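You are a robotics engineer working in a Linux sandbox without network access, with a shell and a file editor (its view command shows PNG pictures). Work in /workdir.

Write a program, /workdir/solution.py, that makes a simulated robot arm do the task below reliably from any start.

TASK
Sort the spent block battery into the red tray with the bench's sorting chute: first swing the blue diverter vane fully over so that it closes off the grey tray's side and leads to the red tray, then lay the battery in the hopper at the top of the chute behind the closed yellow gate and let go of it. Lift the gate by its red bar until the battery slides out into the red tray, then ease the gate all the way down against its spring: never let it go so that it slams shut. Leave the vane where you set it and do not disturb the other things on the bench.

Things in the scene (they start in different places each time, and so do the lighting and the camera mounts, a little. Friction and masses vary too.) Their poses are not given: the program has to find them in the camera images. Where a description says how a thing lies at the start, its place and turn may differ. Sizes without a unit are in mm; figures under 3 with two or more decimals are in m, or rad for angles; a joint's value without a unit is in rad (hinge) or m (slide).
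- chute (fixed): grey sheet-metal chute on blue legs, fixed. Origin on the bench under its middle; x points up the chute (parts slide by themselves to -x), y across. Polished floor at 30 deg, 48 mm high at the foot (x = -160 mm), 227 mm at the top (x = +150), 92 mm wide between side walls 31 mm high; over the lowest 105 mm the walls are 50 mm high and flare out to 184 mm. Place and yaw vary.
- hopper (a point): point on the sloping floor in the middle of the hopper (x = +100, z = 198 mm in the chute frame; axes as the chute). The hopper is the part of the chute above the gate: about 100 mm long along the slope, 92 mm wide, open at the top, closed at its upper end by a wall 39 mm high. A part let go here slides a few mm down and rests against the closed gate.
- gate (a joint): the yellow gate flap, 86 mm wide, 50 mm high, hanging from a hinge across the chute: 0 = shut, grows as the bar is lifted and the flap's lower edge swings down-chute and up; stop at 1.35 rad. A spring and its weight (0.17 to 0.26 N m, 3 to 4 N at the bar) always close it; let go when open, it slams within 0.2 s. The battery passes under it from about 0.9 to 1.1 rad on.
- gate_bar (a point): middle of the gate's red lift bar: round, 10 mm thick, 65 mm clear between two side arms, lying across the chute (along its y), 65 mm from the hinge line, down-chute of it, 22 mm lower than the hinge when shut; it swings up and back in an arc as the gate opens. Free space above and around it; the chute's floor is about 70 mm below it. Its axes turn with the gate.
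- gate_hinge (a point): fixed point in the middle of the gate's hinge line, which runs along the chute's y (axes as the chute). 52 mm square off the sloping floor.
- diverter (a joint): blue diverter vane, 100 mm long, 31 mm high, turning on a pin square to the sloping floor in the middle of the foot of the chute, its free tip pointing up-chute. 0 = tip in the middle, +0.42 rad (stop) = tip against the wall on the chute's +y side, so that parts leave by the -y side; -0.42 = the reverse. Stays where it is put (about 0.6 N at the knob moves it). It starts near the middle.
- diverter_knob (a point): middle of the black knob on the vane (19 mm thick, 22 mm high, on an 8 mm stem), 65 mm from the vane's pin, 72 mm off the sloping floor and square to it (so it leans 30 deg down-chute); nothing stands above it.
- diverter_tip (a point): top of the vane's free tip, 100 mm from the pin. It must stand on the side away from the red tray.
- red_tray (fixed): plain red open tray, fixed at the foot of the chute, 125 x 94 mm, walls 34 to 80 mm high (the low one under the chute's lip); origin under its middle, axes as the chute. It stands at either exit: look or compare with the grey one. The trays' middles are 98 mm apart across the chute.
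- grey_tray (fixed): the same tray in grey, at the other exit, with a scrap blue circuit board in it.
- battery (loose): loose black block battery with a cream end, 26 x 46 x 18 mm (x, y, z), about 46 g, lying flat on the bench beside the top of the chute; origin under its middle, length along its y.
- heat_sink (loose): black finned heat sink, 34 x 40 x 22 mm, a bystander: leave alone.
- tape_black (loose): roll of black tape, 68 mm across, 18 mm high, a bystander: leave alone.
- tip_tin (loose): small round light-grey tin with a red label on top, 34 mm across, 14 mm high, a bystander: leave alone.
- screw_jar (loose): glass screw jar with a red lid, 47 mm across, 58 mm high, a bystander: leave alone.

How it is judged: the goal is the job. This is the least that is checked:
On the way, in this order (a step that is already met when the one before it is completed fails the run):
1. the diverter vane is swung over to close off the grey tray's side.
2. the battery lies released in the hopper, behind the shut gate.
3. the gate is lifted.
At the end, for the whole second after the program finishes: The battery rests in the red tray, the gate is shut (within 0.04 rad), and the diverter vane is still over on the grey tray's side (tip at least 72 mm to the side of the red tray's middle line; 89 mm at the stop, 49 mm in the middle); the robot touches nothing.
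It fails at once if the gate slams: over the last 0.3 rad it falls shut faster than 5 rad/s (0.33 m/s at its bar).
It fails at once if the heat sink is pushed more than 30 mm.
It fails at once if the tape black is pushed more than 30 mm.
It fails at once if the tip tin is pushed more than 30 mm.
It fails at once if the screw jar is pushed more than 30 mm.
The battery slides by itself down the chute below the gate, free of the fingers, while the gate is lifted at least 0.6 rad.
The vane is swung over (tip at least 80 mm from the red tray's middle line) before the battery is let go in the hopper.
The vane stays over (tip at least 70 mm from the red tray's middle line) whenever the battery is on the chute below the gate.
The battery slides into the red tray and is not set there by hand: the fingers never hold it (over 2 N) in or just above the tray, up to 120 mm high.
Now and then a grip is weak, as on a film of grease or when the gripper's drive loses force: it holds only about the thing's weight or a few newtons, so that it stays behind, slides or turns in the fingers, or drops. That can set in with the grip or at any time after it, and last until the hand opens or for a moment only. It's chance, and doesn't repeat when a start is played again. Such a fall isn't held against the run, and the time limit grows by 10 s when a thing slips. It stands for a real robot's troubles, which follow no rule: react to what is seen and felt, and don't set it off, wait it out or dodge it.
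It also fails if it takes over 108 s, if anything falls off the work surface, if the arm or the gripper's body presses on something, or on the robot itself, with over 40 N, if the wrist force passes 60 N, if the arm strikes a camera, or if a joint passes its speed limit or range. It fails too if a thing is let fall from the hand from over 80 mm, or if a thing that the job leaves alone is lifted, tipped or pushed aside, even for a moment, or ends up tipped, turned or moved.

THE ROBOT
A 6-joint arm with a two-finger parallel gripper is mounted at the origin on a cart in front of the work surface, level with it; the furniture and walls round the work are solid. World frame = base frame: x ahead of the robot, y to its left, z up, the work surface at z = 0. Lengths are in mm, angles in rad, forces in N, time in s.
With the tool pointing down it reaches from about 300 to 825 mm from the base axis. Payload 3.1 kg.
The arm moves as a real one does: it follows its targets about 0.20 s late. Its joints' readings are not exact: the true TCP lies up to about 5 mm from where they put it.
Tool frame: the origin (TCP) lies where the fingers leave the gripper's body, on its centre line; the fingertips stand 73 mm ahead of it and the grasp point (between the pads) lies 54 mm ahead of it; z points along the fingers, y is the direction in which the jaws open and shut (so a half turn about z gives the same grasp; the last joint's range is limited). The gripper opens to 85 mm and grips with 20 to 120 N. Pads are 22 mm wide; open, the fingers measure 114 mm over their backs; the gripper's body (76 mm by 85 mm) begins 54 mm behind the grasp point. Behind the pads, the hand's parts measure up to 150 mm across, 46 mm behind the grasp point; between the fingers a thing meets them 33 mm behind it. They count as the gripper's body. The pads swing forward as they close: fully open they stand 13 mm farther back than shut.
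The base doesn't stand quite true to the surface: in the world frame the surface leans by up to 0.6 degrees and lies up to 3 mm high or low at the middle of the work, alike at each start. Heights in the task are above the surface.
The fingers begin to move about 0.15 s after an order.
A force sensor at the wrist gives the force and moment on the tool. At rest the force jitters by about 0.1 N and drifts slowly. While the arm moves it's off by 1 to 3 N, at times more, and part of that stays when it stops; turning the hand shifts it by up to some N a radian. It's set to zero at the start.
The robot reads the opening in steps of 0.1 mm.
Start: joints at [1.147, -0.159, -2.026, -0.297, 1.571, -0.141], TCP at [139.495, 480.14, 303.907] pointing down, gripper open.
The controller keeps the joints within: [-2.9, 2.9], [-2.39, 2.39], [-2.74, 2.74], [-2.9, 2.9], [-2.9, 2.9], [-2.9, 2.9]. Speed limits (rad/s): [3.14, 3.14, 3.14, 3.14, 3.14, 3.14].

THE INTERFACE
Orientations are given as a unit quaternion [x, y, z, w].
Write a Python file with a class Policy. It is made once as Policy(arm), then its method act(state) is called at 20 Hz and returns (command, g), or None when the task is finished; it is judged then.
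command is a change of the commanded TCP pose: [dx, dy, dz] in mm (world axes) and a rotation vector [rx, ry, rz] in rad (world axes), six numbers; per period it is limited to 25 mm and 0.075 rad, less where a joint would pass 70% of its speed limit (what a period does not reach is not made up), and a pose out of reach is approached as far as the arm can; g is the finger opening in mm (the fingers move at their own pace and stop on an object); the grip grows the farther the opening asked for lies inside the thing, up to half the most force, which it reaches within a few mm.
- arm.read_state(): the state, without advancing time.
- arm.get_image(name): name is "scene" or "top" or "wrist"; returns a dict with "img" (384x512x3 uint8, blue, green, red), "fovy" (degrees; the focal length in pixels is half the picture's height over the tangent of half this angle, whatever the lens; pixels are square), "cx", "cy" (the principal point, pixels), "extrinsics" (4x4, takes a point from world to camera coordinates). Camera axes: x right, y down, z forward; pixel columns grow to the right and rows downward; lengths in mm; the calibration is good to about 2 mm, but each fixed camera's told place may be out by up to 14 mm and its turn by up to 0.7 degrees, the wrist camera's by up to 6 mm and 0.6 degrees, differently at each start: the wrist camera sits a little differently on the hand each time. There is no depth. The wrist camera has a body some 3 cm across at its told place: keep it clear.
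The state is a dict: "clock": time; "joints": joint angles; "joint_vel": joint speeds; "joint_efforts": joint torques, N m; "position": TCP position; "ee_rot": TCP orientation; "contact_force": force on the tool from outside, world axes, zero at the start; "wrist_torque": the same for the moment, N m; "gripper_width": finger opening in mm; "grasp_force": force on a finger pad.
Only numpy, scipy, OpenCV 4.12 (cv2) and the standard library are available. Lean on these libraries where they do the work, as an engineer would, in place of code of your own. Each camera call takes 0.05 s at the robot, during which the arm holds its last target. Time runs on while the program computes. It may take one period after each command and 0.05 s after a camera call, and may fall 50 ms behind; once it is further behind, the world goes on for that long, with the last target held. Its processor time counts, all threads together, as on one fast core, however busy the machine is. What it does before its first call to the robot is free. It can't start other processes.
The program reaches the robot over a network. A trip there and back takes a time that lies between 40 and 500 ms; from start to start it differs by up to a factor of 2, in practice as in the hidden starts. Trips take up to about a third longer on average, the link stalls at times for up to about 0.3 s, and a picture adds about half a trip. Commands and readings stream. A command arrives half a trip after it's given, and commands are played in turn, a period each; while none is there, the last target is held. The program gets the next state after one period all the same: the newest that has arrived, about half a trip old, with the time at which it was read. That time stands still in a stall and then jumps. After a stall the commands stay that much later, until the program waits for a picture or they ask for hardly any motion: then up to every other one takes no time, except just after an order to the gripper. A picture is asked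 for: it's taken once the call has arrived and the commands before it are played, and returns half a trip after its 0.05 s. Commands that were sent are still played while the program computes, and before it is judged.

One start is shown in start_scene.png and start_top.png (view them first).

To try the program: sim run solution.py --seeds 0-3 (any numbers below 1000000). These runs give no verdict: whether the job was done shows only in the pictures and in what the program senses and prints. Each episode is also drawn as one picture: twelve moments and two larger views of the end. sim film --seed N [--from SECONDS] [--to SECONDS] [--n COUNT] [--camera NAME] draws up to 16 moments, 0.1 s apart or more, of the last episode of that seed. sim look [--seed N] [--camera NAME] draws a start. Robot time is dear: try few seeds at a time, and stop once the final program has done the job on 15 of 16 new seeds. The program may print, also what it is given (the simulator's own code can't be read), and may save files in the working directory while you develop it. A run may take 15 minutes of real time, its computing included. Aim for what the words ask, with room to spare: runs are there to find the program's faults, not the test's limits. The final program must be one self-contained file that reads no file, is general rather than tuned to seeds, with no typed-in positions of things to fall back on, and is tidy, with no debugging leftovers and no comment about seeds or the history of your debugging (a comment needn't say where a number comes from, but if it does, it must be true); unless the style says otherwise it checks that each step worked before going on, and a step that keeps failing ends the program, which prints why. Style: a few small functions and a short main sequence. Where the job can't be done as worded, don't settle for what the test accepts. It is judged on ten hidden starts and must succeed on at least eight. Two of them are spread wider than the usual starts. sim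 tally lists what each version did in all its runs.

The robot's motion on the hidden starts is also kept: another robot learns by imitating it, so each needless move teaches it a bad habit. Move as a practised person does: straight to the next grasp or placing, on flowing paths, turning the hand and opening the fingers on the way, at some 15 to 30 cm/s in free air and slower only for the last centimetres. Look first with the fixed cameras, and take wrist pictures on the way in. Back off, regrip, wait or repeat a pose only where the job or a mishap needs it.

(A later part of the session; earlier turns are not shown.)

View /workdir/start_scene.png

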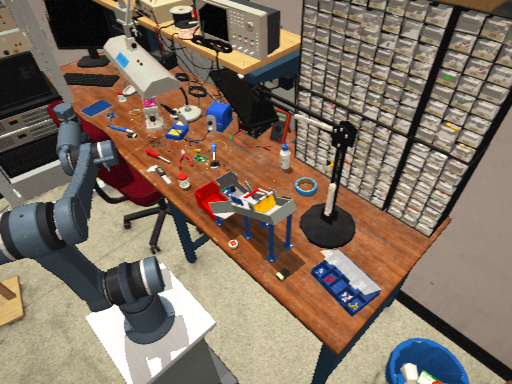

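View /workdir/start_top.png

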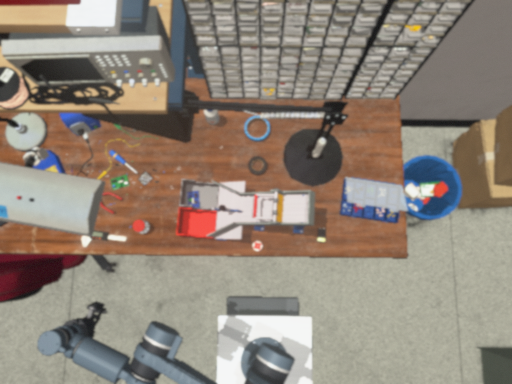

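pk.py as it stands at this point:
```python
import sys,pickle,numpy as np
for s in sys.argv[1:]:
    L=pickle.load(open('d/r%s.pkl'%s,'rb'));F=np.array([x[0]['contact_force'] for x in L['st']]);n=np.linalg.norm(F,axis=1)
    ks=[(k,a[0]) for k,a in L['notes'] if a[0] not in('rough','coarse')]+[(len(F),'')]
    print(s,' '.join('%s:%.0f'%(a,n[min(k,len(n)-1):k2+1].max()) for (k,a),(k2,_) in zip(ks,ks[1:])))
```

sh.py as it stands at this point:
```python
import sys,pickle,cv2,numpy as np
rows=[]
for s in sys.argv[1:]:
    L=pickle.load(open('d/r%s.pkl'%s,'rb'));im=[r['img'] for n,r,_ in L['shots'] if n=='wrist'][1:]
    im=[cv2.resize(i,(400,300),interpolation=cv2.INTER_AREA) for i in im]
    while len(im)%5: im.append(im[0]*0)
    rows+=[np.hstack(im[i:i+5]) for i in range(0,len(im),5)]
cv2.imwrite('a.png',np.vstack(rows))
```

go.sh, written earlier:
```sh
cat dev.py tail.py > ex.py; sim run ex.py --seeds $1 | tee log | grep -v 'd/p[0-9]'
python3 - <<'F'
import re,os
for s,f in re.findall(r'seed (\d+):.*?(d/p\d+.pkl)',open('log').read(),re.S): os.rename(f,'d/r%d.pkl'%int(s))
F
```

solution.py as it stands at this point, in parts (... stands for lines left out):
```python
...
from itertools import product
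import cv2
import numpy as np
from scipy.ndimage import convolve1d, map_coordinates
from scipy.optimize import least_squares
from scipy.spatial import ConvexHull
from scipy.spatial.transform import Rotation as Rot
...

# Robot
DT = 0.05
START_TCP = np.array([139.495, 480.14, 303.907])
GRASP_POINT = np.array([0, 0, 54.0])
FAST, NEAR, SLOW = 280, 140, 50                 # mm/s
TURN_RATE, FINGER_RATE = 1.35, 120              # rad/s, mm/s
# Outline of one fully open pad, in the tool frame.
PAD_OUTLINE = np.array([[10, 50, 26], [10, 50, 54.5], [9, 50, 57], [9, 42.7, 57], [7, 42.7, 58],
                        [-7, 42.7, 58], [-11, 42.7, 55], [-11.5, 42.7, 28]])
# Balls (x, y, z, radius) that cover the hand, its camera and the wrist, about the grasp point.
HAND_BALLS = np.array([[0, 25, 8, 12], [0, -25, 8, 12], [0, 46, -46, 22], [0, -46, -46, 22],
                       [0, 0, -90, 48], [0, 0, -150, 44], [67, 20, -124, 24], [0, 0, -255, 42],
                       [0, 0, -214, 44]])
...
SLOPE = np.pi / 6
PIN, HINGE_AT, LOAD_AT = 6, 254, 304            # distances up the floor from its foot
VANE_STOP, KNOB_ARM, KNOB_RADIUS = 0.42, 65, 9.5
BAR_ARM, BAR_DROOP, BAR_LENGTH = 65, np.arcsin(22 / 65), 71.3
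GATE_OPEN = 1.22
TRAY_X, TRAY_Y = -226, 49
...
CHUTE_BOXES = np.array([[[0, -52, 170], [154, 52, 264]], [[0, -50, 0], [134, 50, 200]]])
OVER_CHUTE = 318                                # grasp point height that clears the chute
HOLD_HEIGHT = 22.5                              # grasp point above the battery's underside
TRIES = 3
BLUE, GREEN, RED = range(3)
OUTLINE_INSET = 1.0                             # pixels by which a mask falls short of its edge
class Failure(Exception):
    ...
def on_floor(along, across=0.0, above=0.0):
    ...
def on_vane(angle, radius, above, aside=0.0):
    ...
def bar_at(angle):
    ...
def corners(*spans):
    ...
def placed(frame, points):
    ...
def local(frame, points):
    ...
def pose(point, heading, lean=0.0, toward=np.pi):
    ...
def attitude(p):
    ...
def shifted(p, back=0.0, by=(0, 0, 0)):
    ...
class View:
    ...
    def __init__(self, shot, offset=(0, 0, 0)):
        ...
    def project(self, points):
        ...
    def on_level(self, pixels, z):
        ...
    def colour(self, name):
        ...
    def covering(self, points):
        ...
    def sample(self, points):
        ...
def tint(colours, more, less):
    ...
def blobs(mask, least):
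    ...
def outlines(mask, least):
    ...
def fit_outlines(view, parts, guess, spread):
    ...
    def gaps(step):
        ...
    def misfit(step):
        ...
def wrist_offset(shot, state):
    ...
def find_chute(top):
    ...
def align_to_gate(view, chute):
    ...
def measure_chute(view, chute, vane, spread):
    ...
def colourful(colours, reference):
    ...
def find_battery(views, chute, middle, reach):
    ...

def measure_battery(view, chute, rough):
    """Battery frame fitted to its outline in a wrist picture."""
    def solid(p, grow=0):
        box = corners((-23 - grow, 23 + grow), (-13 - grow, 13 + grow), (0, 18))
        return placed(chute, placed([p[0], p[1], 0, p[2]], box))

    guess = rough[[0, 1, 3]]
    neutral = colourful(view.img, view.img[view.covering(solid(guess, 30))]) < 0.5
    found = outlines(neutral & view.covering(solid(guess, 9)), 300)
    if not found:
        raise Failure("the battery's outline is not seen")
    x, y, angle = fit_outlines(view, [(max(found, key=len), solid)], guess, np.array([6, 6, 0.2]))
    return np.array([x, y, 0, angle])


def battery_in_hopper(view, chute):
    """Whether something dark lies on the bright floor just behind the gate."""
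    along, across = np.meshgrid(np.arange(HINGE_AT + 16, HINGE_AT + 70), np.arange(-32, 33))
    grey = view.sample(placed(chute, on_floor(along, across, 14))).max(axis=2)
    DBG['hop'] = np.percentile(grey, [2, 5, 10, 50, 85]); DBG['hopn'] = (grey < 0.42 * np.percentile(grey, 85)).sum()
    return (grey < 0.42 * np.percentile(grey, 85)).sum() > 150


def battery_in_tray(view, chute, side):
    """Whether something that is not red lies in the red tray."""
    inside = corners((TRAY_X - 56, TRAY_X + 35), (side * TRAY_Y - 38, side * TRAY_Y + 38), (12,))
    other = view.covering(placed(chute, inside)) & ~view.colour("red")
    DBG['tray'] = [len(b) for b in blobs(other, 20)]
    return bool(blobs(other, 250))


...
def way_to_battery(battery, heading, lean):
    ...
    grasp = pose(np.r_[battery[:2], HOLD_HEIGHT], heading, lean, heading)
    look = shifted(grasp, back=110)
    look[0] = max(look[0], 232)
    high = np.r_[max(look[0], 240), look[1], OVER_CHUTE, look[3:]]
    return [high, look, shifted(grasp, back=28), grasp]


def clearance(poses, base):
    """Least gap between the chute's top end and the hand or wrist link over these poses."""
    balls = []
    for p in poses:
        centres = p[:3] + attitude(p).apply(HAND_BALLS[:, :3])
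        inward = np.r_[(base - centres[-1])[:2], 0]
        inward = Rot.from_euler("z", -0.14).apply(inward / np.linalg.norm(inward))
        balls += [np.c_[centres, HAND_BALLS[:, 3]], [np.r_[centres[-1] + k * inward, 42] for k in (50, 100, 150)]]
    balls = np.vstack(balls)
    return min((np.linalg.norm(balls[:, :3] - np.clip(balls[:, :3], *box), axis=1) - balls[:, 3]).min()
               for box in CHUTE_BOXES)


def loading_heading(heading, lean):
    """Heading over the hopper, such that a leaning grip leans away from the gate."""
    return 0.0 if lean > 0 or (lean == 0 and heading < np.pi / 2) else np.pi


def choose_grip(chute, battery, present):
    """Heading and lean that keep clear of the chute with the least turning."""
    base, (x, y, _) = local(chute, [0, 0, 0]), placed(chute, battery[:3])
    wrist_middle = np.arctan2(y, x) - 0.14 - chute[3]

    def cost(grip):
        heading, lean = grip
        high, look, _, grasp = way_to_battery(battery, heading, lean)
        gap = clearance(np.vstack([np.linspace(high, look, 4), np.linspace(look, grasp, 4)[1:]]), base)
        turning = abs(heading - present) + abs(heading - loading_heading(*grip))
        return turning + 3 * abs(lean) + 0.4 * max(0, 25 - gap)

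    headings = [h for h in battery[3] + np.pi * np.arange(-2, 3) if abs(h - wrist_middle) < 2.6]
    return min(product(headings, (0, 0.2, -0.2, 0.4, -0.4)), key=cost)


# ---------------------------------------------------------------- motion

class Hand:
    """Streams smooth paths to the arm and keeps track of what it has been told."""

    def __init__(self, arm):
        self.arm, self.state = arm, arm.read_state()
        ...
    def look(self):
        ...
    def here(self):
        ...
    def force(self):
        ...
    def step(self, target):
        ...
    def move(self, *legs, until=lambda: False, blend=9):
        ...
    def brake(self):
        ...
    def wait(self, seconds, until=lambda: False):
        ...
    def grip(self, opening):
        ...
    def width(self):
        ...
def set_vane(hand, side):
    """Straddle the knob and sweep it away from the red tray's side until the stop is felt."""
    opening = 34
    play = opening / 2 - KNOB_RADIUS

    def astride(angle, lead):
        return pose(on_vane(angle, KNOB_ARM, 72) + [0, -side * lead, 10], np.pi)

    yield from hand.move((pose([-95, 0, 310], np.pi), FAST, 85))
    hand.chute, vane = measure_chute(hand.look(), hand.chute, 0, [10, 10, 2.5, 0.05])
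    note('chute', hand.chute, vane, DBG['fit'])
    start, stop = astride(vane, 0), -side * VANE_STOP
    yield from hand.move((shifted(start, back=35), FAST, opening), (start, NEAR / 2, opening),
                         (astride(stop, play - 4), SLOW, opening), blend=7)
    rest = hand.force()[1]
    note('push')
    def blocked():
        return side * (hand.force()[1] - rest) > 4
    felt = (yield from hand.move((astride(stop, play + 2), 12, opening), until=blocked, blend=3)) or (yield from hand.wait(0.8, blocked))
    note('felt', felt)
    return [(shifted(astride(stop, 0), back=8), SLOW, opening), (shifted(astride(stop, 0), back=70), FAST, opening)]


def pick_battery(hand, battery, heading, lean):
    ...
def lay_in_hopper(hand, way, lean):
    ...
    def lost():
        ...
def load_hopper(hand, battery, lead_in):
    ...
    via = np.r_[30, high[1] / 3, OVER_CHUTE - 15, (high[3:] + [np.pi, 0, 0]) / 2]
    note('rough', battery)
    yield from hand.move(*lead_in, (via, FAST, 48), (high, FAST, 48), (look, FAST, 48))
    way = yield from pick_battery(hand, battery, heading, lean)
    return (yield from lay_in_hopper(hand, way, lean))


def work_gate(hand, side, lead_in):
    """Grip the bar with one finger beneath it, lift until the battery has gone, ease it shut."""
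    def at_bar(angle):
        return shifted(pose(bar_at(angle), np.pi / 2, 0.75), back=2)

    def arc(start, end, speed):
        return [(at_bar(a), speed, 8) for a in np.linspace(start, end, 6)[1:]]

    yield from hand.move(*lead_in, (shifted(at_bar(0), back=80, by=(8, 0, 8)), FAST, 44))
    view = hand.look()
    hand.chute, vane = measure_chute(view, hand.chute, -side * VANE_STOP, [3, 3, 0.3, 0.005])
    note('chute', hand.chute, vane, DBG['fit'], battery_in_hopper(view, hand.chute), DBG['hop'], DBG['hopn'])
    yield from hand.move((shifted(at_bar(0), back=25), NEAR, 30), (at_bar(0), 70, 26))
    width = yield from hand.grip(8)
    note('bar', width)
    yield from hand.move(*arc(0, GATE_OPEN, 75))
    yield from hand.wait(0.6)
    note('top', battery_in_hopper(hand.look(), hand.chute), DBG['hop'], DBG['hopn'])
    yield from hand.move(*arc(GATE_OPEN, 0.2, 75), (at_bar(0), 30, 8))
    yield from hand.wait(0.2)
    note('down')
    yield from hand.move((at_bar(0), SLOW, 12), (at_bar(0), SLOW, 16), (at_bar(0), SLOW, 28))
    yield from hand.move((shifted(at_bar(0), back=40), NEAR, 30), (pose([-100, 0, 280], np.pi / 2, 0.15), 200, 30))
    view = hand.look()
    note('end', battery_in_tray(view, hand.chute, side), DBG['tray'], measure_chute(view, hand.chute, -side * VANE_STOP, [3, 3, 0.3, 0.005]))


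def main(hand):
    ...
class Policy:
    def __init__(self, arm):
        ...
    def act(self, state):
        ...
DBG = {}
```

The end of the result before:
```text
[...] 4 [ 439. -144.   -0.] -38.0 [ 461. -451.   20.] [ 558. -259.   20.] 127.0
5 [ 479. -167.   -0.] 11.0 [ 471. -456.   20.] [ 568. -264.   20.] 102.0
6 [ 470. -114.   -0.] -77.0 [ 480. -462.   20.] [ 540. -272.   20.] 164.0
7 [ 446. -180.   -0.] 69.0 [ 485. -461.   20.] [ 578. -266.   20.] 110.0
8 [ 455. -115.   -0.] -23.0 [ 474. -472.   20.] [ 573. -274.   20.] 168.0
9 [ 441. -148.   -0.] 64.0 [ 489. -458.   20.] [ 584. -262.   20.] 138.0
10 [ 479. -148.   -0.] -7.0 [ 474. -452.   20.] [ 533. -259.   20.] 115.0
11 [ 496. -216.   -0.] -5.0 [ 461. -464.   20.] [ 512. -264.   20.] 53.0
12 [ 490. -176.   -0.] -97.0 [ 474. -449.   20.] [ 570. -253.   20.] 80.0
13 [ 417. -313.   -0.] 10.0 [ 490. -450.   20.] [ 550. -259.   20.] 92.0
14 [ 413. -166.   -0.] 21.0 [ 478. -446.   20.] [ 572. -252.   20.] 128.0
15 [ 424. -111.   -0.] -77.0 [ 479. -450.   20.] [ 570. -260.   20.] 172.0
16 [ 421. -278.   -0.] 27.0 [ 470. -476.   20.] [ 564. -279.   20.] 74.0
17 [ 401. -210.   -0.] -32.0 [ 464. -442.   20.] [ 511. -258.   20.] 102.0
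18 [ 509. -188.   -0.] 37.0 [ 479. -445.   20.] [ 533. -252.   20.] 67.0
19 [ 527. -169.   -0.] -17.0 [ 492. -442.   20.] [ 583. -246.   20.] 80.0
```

```bash
cd /workdir; python3 - <<'E'
s=open('dev.py').read()
def rep(a,b):
    global s
    assert s.count(a)==1,a
    s=s.replace(a,b)
rep('''def battery_in_hopper(''','''def find_parts_box(top, chute):
    """Posts (x, y, height) that stand for the blue parts box and its raised pale lid."""
    blue = (tint(top.img, BLUE, RED) > 0.18).astype(np.uint8)
    pale = (tint(top.img, RED, GREEN) < 0.05) & (top.img[..., GREEN] > 0.9 * np.median(top.img))
    lid = cv2.morphologyEx((pale & (blue == 0)).astype(np.uint8), cv2.MORPH_OPEN, np.ones((7, 7)))
    lid &= cv2.dilate(cv2.morphologyEx(blue, cv2.MORPH_OPEN, np.ones((3, 3))), np.ones((31, 31)))
    posts = np.vstack([local(chute, top.on_level(2 * np.argwhere(mask[::2, ::2])[:, ::-1], height))
                       for mask, height in ((blue, 38), (lid, 125))])
    return posts[posts[:, 0] > 220]


def battery_in_hopper(''')
rep('''def clearance(poses, base):
    """Least gap between the chute's top end and the hand or wrist link over these poses."""''','''def clearance(poses, base, posts):
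    """Least gap from the hand and wrist link to the chute's top end or a post, over these poses."""''')
rep('''        balls += [np.c_[centres, HAND_BALLS[:, 3]], [np.r_[centres[-1] + k * inward, 40] for k in (50, 100, 150)]]
    balls = np.vstack(balls)
    return min((np.linalg.norm(balls[:, :3] - np.clip(balls[:, :3], *box), axis=1) - balls[:, 3]).min()
               for box in CHUTE_BOXES)
''','''        link = centres[-1] + np.outer((50, 100, 150), inward)
        balls += [np.c_[centres, HAND_BALLS[:, 3]], np.c_[link, [40] * 3]]
    centres, radii = np.split(np.vstack(balls)[:, None], [3], axis=2)
    low = np.vstack([CHUTE_BOXES[:, 0], posts * [1, 1, 0]])
    high = np.vstack([CHUTE_BOXES[:, 1], posts])
    return (np.linalg.norm(centres - np.clip(centres, low, high), axis=2) - radii[..., 0]).min()
''')
i=s.index('def choose_grip');j=s.index('# ---------------------------------------------------------------- motion')
s=s[:i]+'''def choose_grip(chute, battery, present, posts):
    """Heading, lean and span of the grip that keeps clear of things with the least turning.

    The battery is taken by its sides, or by its ends where there is no room for that."""
    base, (x, y, _) = local(chute, [0, 0, 0]), placed(chute, battery[:3])
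    wrist_middle = np.arctan2(y, x) - SHOULDER_SKEW - chute[3]
    posts = posts[np.linalg.norm(posts[:, :2] - battery[:2], axis=1) < 150]
    options = []
    for quarter, lean in product(range(-4, 5), (0, 0.2, -0.2, 0.4, -0.4)):
        heading, by_ends = battery[3] + quarter * np.pi / 2, quarter % 2
        if abs(heading - wrist_middle) < 2.6:
            high, look, _, grasp = way_to_battery(battery, heading, lean)
            gap = clearance([*np.linspace(high, look, 4), *np.linspace(look, grasp, 5)[1:]], base, posts)
            turning = abs(heading - present) + abs(heading - loading_heading(heading, lean))
            cost = turning + 3 * abs(lean) + 4 * by_ends + 0.5 * max(0, 22 - gap)
            options.append((cost, gap, heading, lean, 46 if by_ends else 26))
    _, gap, *grip = min(options)
    DBG['gap'] = gap
    if gap < -8:
        raise Failure("there is no room for the hand round the battery")
    return grip


'''+s[j:]
rep('Rot.from_euler("z", -0.14)','Rot.from_euler("z", -SHOULDER_SKEW)')
rep('# Outline of one','SHOULDER_SKEW = 0.14                            # the arm points this far to the right of the hand\n# Outline of one')
rep('''        box = corners((-23 - grow, 23 + grow), (-13 - grow, 13 + grow), (0, 18))
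''','''        half = p[3] / 2 + grow
        box = corners((-23 - grow, 23 + grow), (-half, half), (0, 44 - p[3]))
''')
rep('guess = rough[[0, 1, 3]]','guess = np.r_[rough[[0, 1, 3]], 26]')
rep('''    x, y, angle = fit_outlines(view, [(max(found, key=len), solid)], guess, np.array([6, 6, 0.2]))
''','''    x, y, angle, _ = fit_outlines(view, [(max(found, key=len), solid)], guess, np.array([6, 6, 0.2, 2]))
    DBG['w'] = _
''')
rep('''    """Battery frame fitted to its outline in a wrist picture."""''','''    """Battery frame fitted to its outline in a wrist picture; it may lie flat or on its side."""''')
rep('& ~view.colour("red")','& ~view.colour("red") & ~view.hidden')
rep('''    yield from hand.move((pose([-95, 0, 310], np.pi), FAST, 85))''','''    def arrived():
        return abs(hand.tip()[1] - hand.here()[1]) < 0.3

    yield from hand.move((pose([-95, 0, 310], np.pi), FAST, 85))''')
rep('''        if (yield from hand.wait(0.8, blocked)):
''','''        yield from hand.wait(1.3, lambda: blocked() or arrived())
        if (yield from hand.wait(0.1, blocked)):
''')
rep('''    battery = measure_battery(view, hand.chute, rough)
    note('battery', battery, DBG['score'], DBG['fit'])
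    return battery
''','''    try:
        battery = measure_battery(view, hand.chute, rough)
    except Failure as why:
        raise BatteryLost(why) from why
    note('battery', battery, DBG['score'], DBG['fit'], DBG['w'])
    return battery
''')
rep('def load_hopper(hand, battery, legs):','def load_hopper(hand, battery, posts, legs):')
rep('battery, hand.here()[3])','battery, hand.here()[3], posts)')
rep("heading, lean, span)\n    if hand","heading, lean, span, DBG['gap'])\n    if hand")
rep('''def search_battery(hand):
    """Look from above the chute's top end; the battery's rough frame, or None if in the hopper."""
''','''def search_battery(hand, legs):
    """Look from above the chute's top end; the battery's rough frame, or None if in the hopper."""
    if legs:
        yield from hand.move(*legs)
''')
rep('(shifted(at_bar(0), back=82, by=(8, 0, 8)), FAST, 44))','(shifted(pose(bar_at(0), np.pi / 2, 0.5), back=90), FAST, 44))')
i=s.index('def work_gate');j=s.index('class Policy')
s=s[:i]+'''def fill_hopper(hand, side, battery, posts, legs):
    """Get the battery into the hopper, looking for it again whenever it goes astray."""
    for _ in range(TRIES + 1):
        try:
            if battery is None:
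                battery, legs = (yield from search_battery(hand, legs)), []
            if battery is not None:
                legs = yield from load_hopper(hand, battery, posts, legs)
            return (yield from face_gate(hand, side, legs))
        except BatteryLost as why:
            print(f"Looking for the battery, as {why}.")
            battery, legs = None, []
    raise Failure("the battery keeps going astray")


def work_gate(hand):
    """Hold the bar lightly, lift it and ease it shut again; True if the battery left the hopper."""
    hold, emptied = 9.5, False

    def arc(start, end):
        return [(at_bar(a), 66, hold) for a in np.linspace(start, end, 9)[1:]]

    def giving_way():
        return hand.width() > hold + 4

    yield from hand.move((shifted(at_bar(0), back=35), NEAR, 30), (at_bar(0), 80, 26))
    if (yield from hand.grip(hold, 10, 3)):
        note('bar', hand.width(), hand.squeeze())
        yield from hand.move(*arc(0, GATE_OPEN), until=giving_way)
        for _ in range(TRIES):
            if emptied or (yield from hand.wait(0.5, giving_way)):
                break
            emptied = not battery_in_hopper(hand.look(), hand.chute)
            note('top', emptied, DBG['hop'])
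        lifted = min(np.linspace(0, GATE_OPEN, 60),
                     key=lambda a: np.linalg.norm(at_bar(a)[:3] - hand.here()[:3]))
        yield from hand.move(*arc(lifted, min(lifted, 0.15)), (at_bar(0), 30, hold))
        yield from hand.wait(0.1)
    note('down')
    yield from hand.move((at_bar(0), SLOW, 12), (at_bar(0), SLOW, 16), (at_bar(0), SLOW, 28),
                         (shifted(at_bar(0), back=35), NEAR, 34),
                         (pose([-112, 0, 285], np.pi / 2, 0.1), 200, 44))
    return emptied


def empty_hopper(hand, side):
    """Work the gate until the battery has slid out, and see that it lies in the red tray."""
    for _ in range(TRIES):
        emptied = yield from work_gate(hand)
        view = hand.look()
        note('end', battery_in_tray(view, hand.chute, side), DBG['tray'], measure_chute(view, hand.chute, -side * VANE_STOP, [3, 3, 0.3, 0.005]))
        if battery_in_tray(view, hand.chute, side):
            return
        if emptied:
            raise Failure("the battery left the hopper but is not seen in the red tray")
        print("The battery has not come down; lifting the gate again.")
        yield from face_gate(hand, side, [])
    raise Failure("the battery does not leave the hopper")


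def main(hand):
    top, scene = (View(hand.arm.get_image(name)) for name in ("top", "scene"))
    hand.chute, side = find_chute(top)
    views = [align_to_gate(view, hand.chute) for view in (top, scene)]
    battery = find_battery(views, hand.chute, (300, -60), 156)
    posts = find_parts_box(top, hand.chute)
    note('coarse', hand.chute, side, hand.camera_offset, DBG['score'])

    legs = yield from set_vane(hand, side)
    yield from fill_hopper(hand, side, battery, posts, legs)
    yield from empty_hopper(hand, side)
    print("The battery is in the red tray.")


'''+s[j:]
open('dev.py','w').write(s)
E
cat > t12.py <<'E'
from dev import *
import pickle,glob,time
np.set_printoptions(precision=1,suppress=True,linewidth=200)
o=[]
for i,f in enumerate(sorted(glob.glob('d/g*.pkl'))):
    g=pickle.load(open(f,'rb'));t=View(g['top']);ch,_=find_chute(t);V=[align_to_gate(v,ch) for v in(t,View(g['scene']))];b=find_battery(V,ch,(300,-60),156);sc=DBG['score']
    t0=time.process_time();P=find_parts_box(t,ch);t1=time.process_time();gr=choose_grip(ch,b,np.pi,P);t2=time.process_time()
    for v in V: v.hidden|=v.covering(placed(ch,placed(b,corners((-28,28),(-18,18),(0,20)))))
    b2=find_battery(V,ch,(300,-60),156);s2=DBG['score'];b3=find_battery(V,ch,(220,-40),230)
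    print(i,b,np.array(gr),round(DBG['gap']),'%.2f %.2f %.2f'%(sc,s2,DBG['score']),b2,b3,'%.3f %.3f'%(t1-t0,t2-t1))
    m=t.img.copy()
    for p in P: u=t.project(placed(ch,p)).round().astype(int);m[np.clip(u[1],0,383),np.clip(u[0],0,511)]=(0,255,0) if p[2]<50 else (0,0,255)
    o.append(cv2.resize(m[140:270,280:440],None,fx=2.5,fy=2.5,interpolation=0))
cv2.imwrite('a.png',np.vstack([np.hstack(o[i:i+5]) for i in range(0,20,5)]))
E
python3 t12.py
```

View /workdir/a.png

```text
0 [210.  -48.    0.    2.6] [ 2.6 -0.4 26. ] 31 0.75 0.12 0.12 None None 0.007 0.014
1 [273.  -78.    0.    1.6] [ 3.1  0.  46. ] 23 0.74 0.12 0.12 None None 0.006 0.028
2 [201.  -57.    0.    1.3] [-0.3  0.2 46. ] 32 0.27 0.12 0.12 None None 0.006 0.010
3 [270.  -60.    0.    2.9] [ 2.9  0.  26. ] 32 0.87 0.12 0.15 None [110.  126.    0.    1.6] 0.006 0.020
4 [222. -36.   0.   1.] [ 1.   0.2 26. ] 19 0.64 0.12 0.12 None None 0.005 0.011
5 [195.  -24.    0.    1.6] [ 0.   0.2 46. ] 23 0.75 0.12 0.12 None None 0.006 0.015
6 [198.  -30.    0.    0.3] [ 0.3  0.2 26. ] 26 0.43 0.12 0.12 None None 0.005 0.013
7 [222.   -9.    0.    2.9] [ 2.9 -0.4 26. ] 37 0.65 0.12 0.12 None None 0.005 0.014
8 [204.  -30.    0.    1.3] [ 2.9 -0.4 46. ] 19 0.60 0.12 0.12 None None 0.006 0.009
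9 [ 240.  -144.     0.     2.6] [ 2.6  0.  26. ] 32 0.65 0.12 0.12 None None 0.004 0.010
10 [213.  -36.    0.    1.6] [ 3.1 -0.4 46. ] 22 0.52 0.12 0.12 None None 0.006 0.014
11 [315.   -3.    0.    1.6] [ 3.1  0.2 46. ] 24 0.76 0.12 0.12 None None 0.005 0.024
12 [258. -12.   0.   0.] [ 3.1 -0.2 26. ] 21 0.99 0.12 0.12 None None 0.005 0.019
13 [375.  -75.    0.    1.8] [ 1.8  0.  26. ] 22 0.68 0.12 0.12 None None 0.006 0.031
14 [ 219.  -117.     0.     1.8] [ 1.8  0.  26. ] 46 0.66 0.12 0.12 None None 0.006 0.013
15 [201.  -42.    0.    0.3] [ 0.3  0.2 26. ] 31 0.70 0.12 0.12 None None 0.005 0.012
16 [384.  -39.    0.    2.1] [ 2.1 -0.2 26. ] 38 0.77 0.12 0.13 None [ -10.  -195.     0.     2.6] 0.005 0.023
17 [294. -78.   0.   1.] [ 1.  0. 26.] 43 0.83 0.12 0.12 None None 0.005 0.014
18 [258.   -3.    0.    2.4] [ 2.4  0.  26. ] 5 0.61 0.12 0.12 None None 0.006 0.022
19 [249.  -21.    0.    1.3] [ 1.3  0.  26. ] 20 0.55 0.12 0.12 None None 0.005 0.019
```

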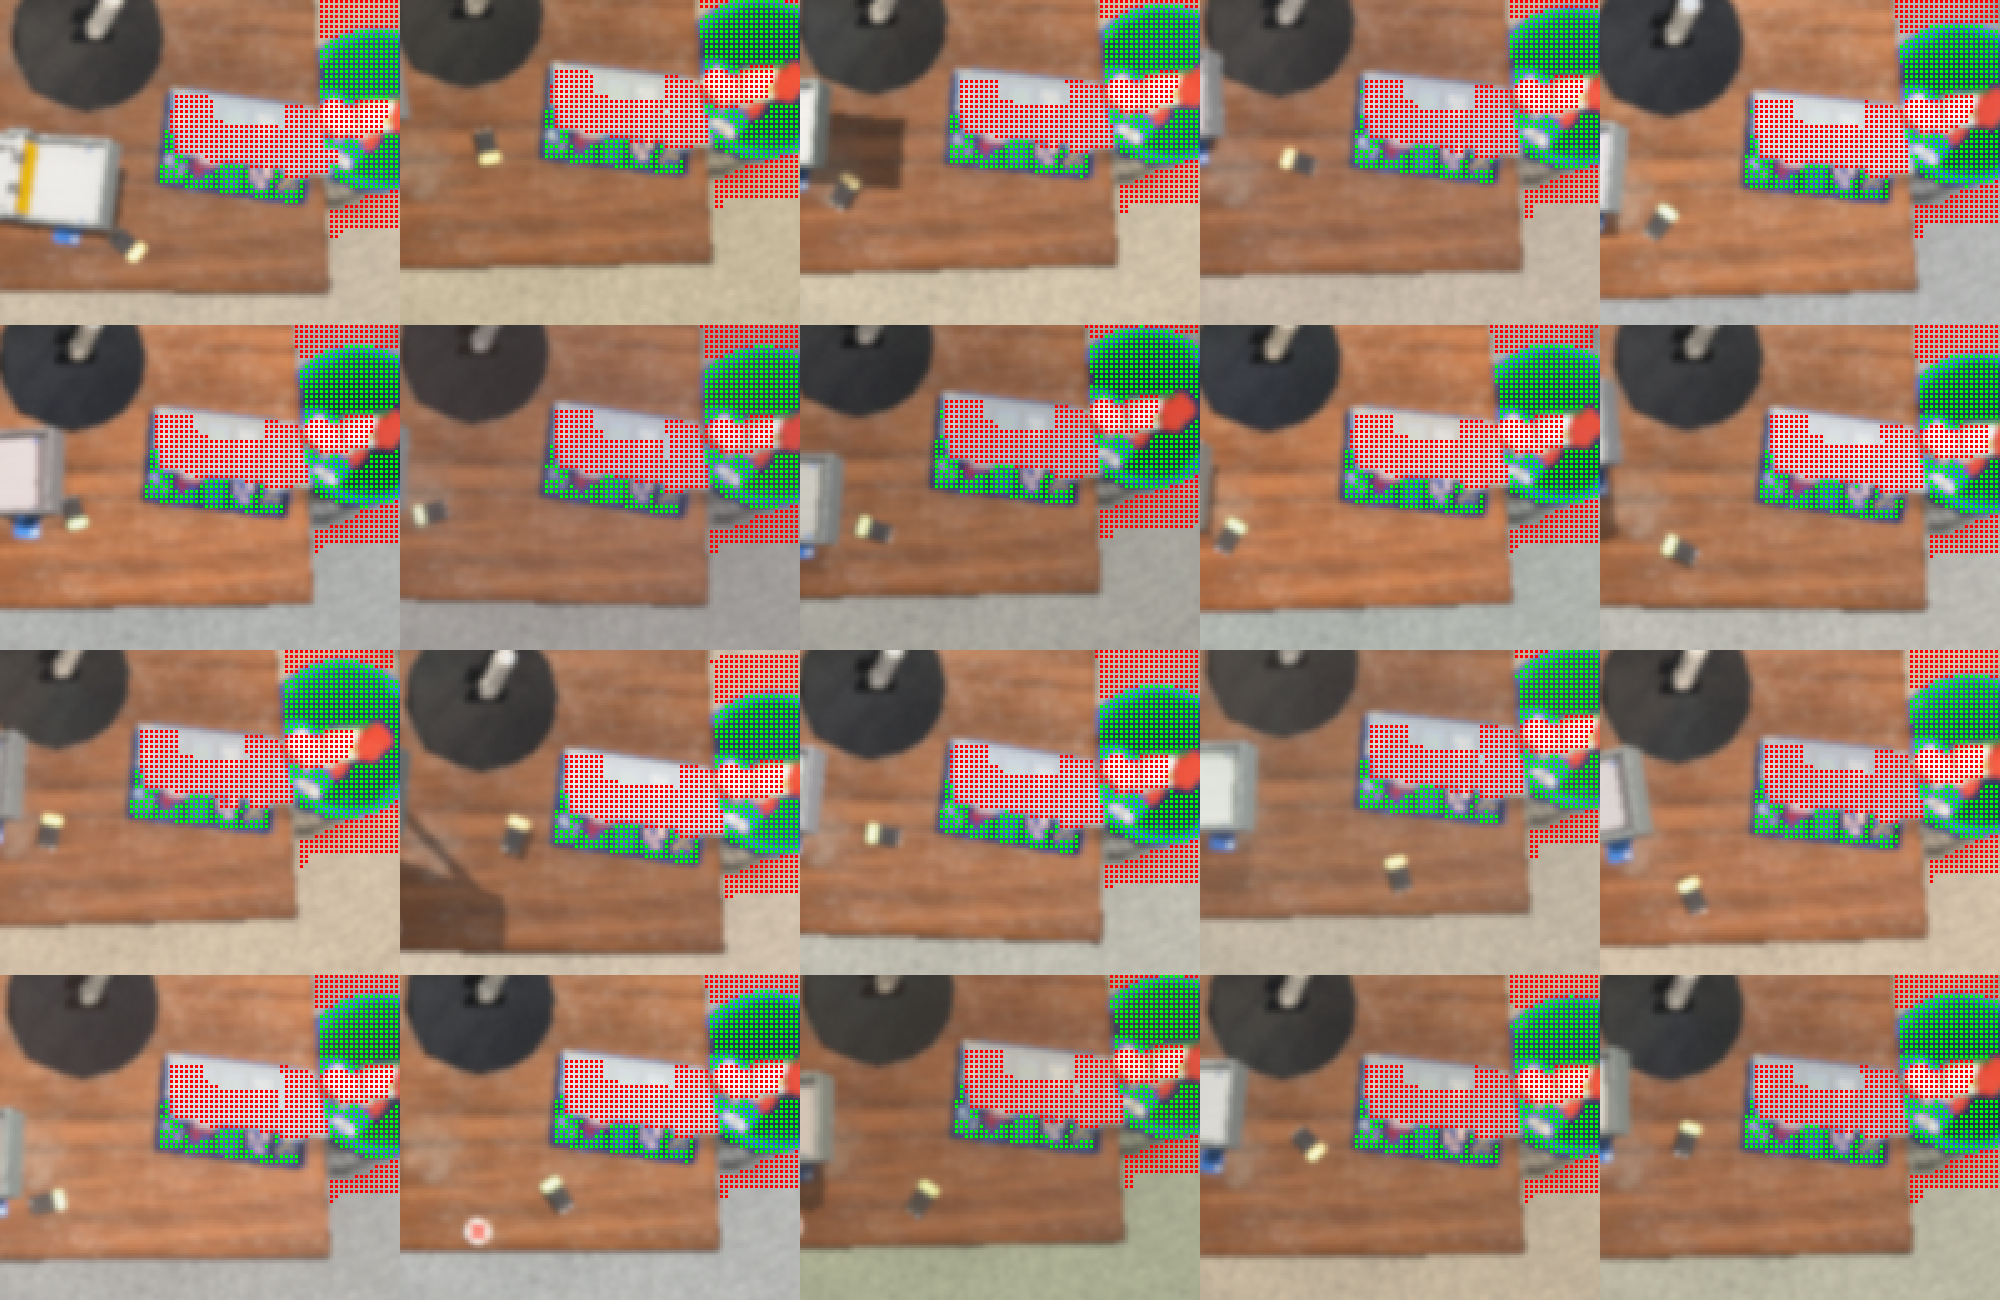

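```bash
cd /workdir; bash go.sh 0,1,13,18; python3 pk.py 0 1 13 18; cp tail.py tail0.py; cat >> tail.py <<'E'
_P2=Policy; _sb=sight_battery; CNT=dict(s=0,g=0)
def sight_battery(h,r):
    CNT['s']+=1
    if CNT['s']==2: raise BatteryLost('injected')
    return _sb(h,r)
class Policy(_P2):
    def act(s,st):
        r=_P2.act(s,st)
        if r is not None and any(a[0]=='grip' for _,a in LOG['notes']) and CNT['g']<11:
            CNT['g']+=1; return r[0],36
        return r
E
bash go.sh 14; mv tail0.py tail.py; python3 sh.py 0 1 13 18 14
```

View /workdir/a.png

```text
seed 0: ran (28.63 s)
  peaks (forces smoothed over 0.04 s; joint_speed as a share of its limit): {'wrist_N': 25.51, 'joint_speed': 0.54}
  printed:
    0.3 coarse [499.22 -19.02  -0.    -1.73] -1.0 [-2.17 -3.17  0.67] 0.747
    3.4 chute [489.58 -17.18   1.49  -1.71] -0.118 0.31
    7.1 felt 3 1.712
    7.1 rough [210.   -48.     0.     2.62] 2.618 -0.4 26 30.849
    10.1 battery [208.47 -47.91   0.     2.56] 0.649 0.41 27.442
    12.5 grip True 24.31 60.898
    15.7 release
    17.9 chute [490.11 -16.88   1.47  -1.71] 0.425 0.49 True [ 58.  65.  68. 201. 207.]
    20.2 bar 9.62 7.917
    22.7 top True [191. 192. 194. 200. 204.]
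    25.1 down
    26.5 end False [238] (array([490.22, -16.77,   1.45,  -1.71]), np.float64(0.42053877489439323))
    Stopped: the battery left the hopper but is not seen in the red tray
seed 1: ran (26.17 s)
  peaks (forces smoothed over 0.04 s; joint_speed as a share of its limit): {'wrist_N': 21.18, 'joint_speed': 0.49}
  printed:
    0.2 coarse [547.03 105.92  -0.    -1.44] -1.0 [ 3.75 -1.92 -0.33] 0.724
    2.9 chute [553.62  89.55   2.05  -1.44] 0.067 0.49
    5.6 felt 1 0.703
    5.6 rough [273.   -78.     0.     1.57] 3.142 0 46 22.721
    8.8 battery [269.6  -76.72   0.     1.64] 0.336 0.55 29.368
    10.8 grip True 43.94 62.959
    14.1 release
    16.3 chute [553.54  90.06   2.03  -1.44] 0.423 0.4 True [ 99.   101.95 106.   195.   197.  ]
    18.4 bar 9.75 4.746
    20.9 top True [193. 194. 194. 197. 199.]
    23.1 down
    24.5 end True [395] (array([553.43,  89.85,   2.01,  -1.44]), np.float64(0.4218659647764262))
    The battery is in the red tray.
seed 13: ran (28.15 s, 0.06 s of it while the program computed)
  peaks (forces smoothed over 0.04 s; joint_speed as a share of its limit): {'wrist_N': 25.3, 'joint_speed': 0.49}
  printed:
    0.2 coarse [525.81  52.77  -0.    -1.66] -1.0 [-3.08  0.    1.5 ] 0.682
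    3.4 chute [510.32  45.64   1.19  -1.65] -0.015 0.27
    6.0 felt 1 -0.942
    6.0 rough [375.   -75.     0.     1.83] 1.833 0 26 22.493
    9.6 battery [370.   -73.62   0.     1.89] 0.364 0.4 26.08
    11.9 grip True 24.18 61.423
    15.6 release
    17.8 chute [508.38  44.94   1.23  -1.65] 0.44 0.36 True [ 74.  87.  90. 206. 212.]
    20.1 bar 11.44 3.944
    22.6 top True [212. 213. 214. 217. 219.]
    25.0 down
    26.3 end True [911] (array([508.08,  44.51,   1.31,  -1.66]), np.float64(0.4347126107855363))
    The battery is in the red tray.
seed 18: ran (27.87 s)
  peaks (forces smoothed over 0.04 s; joint_speed as a share of its limit): {'wrist_N': 19.2, 'joint_speed': 0.48}
  printed:
    0.3 coarse [545.61  66.42  -0.    -1.71] 1.0 [-1.25 -3.42  2.83] 0.613
    3.2 chute [538.61  55.84   0.77  -1.71] 0.096 0.44
    6.8 felt 3 1.36
    6.8 rough [258.    -3.     0.     2.36] 2.356 0 26 4.618
    9.9 battery [256.96   2.72   0.     2.41] 0.528 0.44 26.352
    12.2 grip True 24.31 62.576
    15.3 release
    17.5 chute [538.73  57.86   0.71  -1.71] -0.415 0.48 True [ 62.  72.  78. 213. 219.]
    19.7 bar 9.75 7.03
    22.2 top True [200. 202. 203. 209. 214.]
    24.7 down
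    26.1 end True [882] (array([537.31,  58.02,   0.75,  -1.71]), np.float64(-0.4180901956881952))
    The battery is in the red tray.
seed 0 drawn, picture: /workdir/pics/film_35_0.png
seed 1 drawn, picture: /workdir/pics/film_35_1.png
seed 13 drawn, picture: /workdir/pics/film_35_13.png
seed 18 drawn, picture: /workdir/pics/film_35_18.png
4 run
0 chute:10 felt:16 battery:5 grip:9 release:9 chute:9 bar:27 top:11 down:11 end:7
1 chute:3 felt:4 battery:3 grip:7 release:5 chute:12 bar:22 top:15 down:11 end:4
13 chute:17 felt:26 battery:3 grip:7 release:5 chute:14 bar:28 top:13 down:8 end:5
18 chute:6 felt:19 battery:5 grip:5 release:3 chute:5 bar:19 top:10 down:4 end:2
seed 14: ran (37.63 s, 0.22 s of it while the program computed)
  peaks (forces smoothed over 0.04 s; joint_speed as a share of its limit): {'wrist_N': 24.01, 'joint_speed': 0.5}
  printed:
    0.2 coarse [507.99  63.51  -0.    -1.47] 1.0 [-1.58 -1.83 -0.25] 0.66
    2.9 chute [506.57  50.35   1.83  -1.46] 0.053 0.49
    5.6 felt 1 -0.193
    5.6 rough [ 219.   -117.      0.      1.83] 1.833 0 26 46.228
    8.7 battery [ 216.09 -117.58    0.      1.83] 0.333 0.34 26.193
    10.9 grip True 24.18 61.549
    Looking for the battery, as the battery fell from the fingers.
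    13.2 search [ 215.   -117.      0.      1.83] 0.691 [125. 126. 127. 131. 192.]
    13.2 rough [ 215.   -117.      0.      1.83] 1.833 0 26 43.219
    Looking for the battery, as injected.
    17.1 search [ 215.   -117.      0.      1.83] 0.634 [124. 125. 125. 156. 192.]
    17.1 rough [ 215.   -117.      0.      1.83] 1.833 0 26 43.219
    19.7 battery [ 215.44 -114.63    0.      1.83] 0.335 0.54 25.666
    21.9 grip True 24.18 61.494
    25.1 release
    27.3 chute [507.09  50.59   1.76  -1.47] -0.419 0.42 True [ 80.  92.  95. 197. 202.]
    29.7 bar 9.62 7.919
    32.2 top True [196. 197. 198. 201. 205.]
    34.6 down
    35.9 end True [774] (array([506.78,  50.41,   1.75,  -1.47]), np.float64(-0.42270851189557157))
    The battery is in the red tray.
seed 14 drawn, picture: /workdir/pics/film_36_14.png
1 run
```

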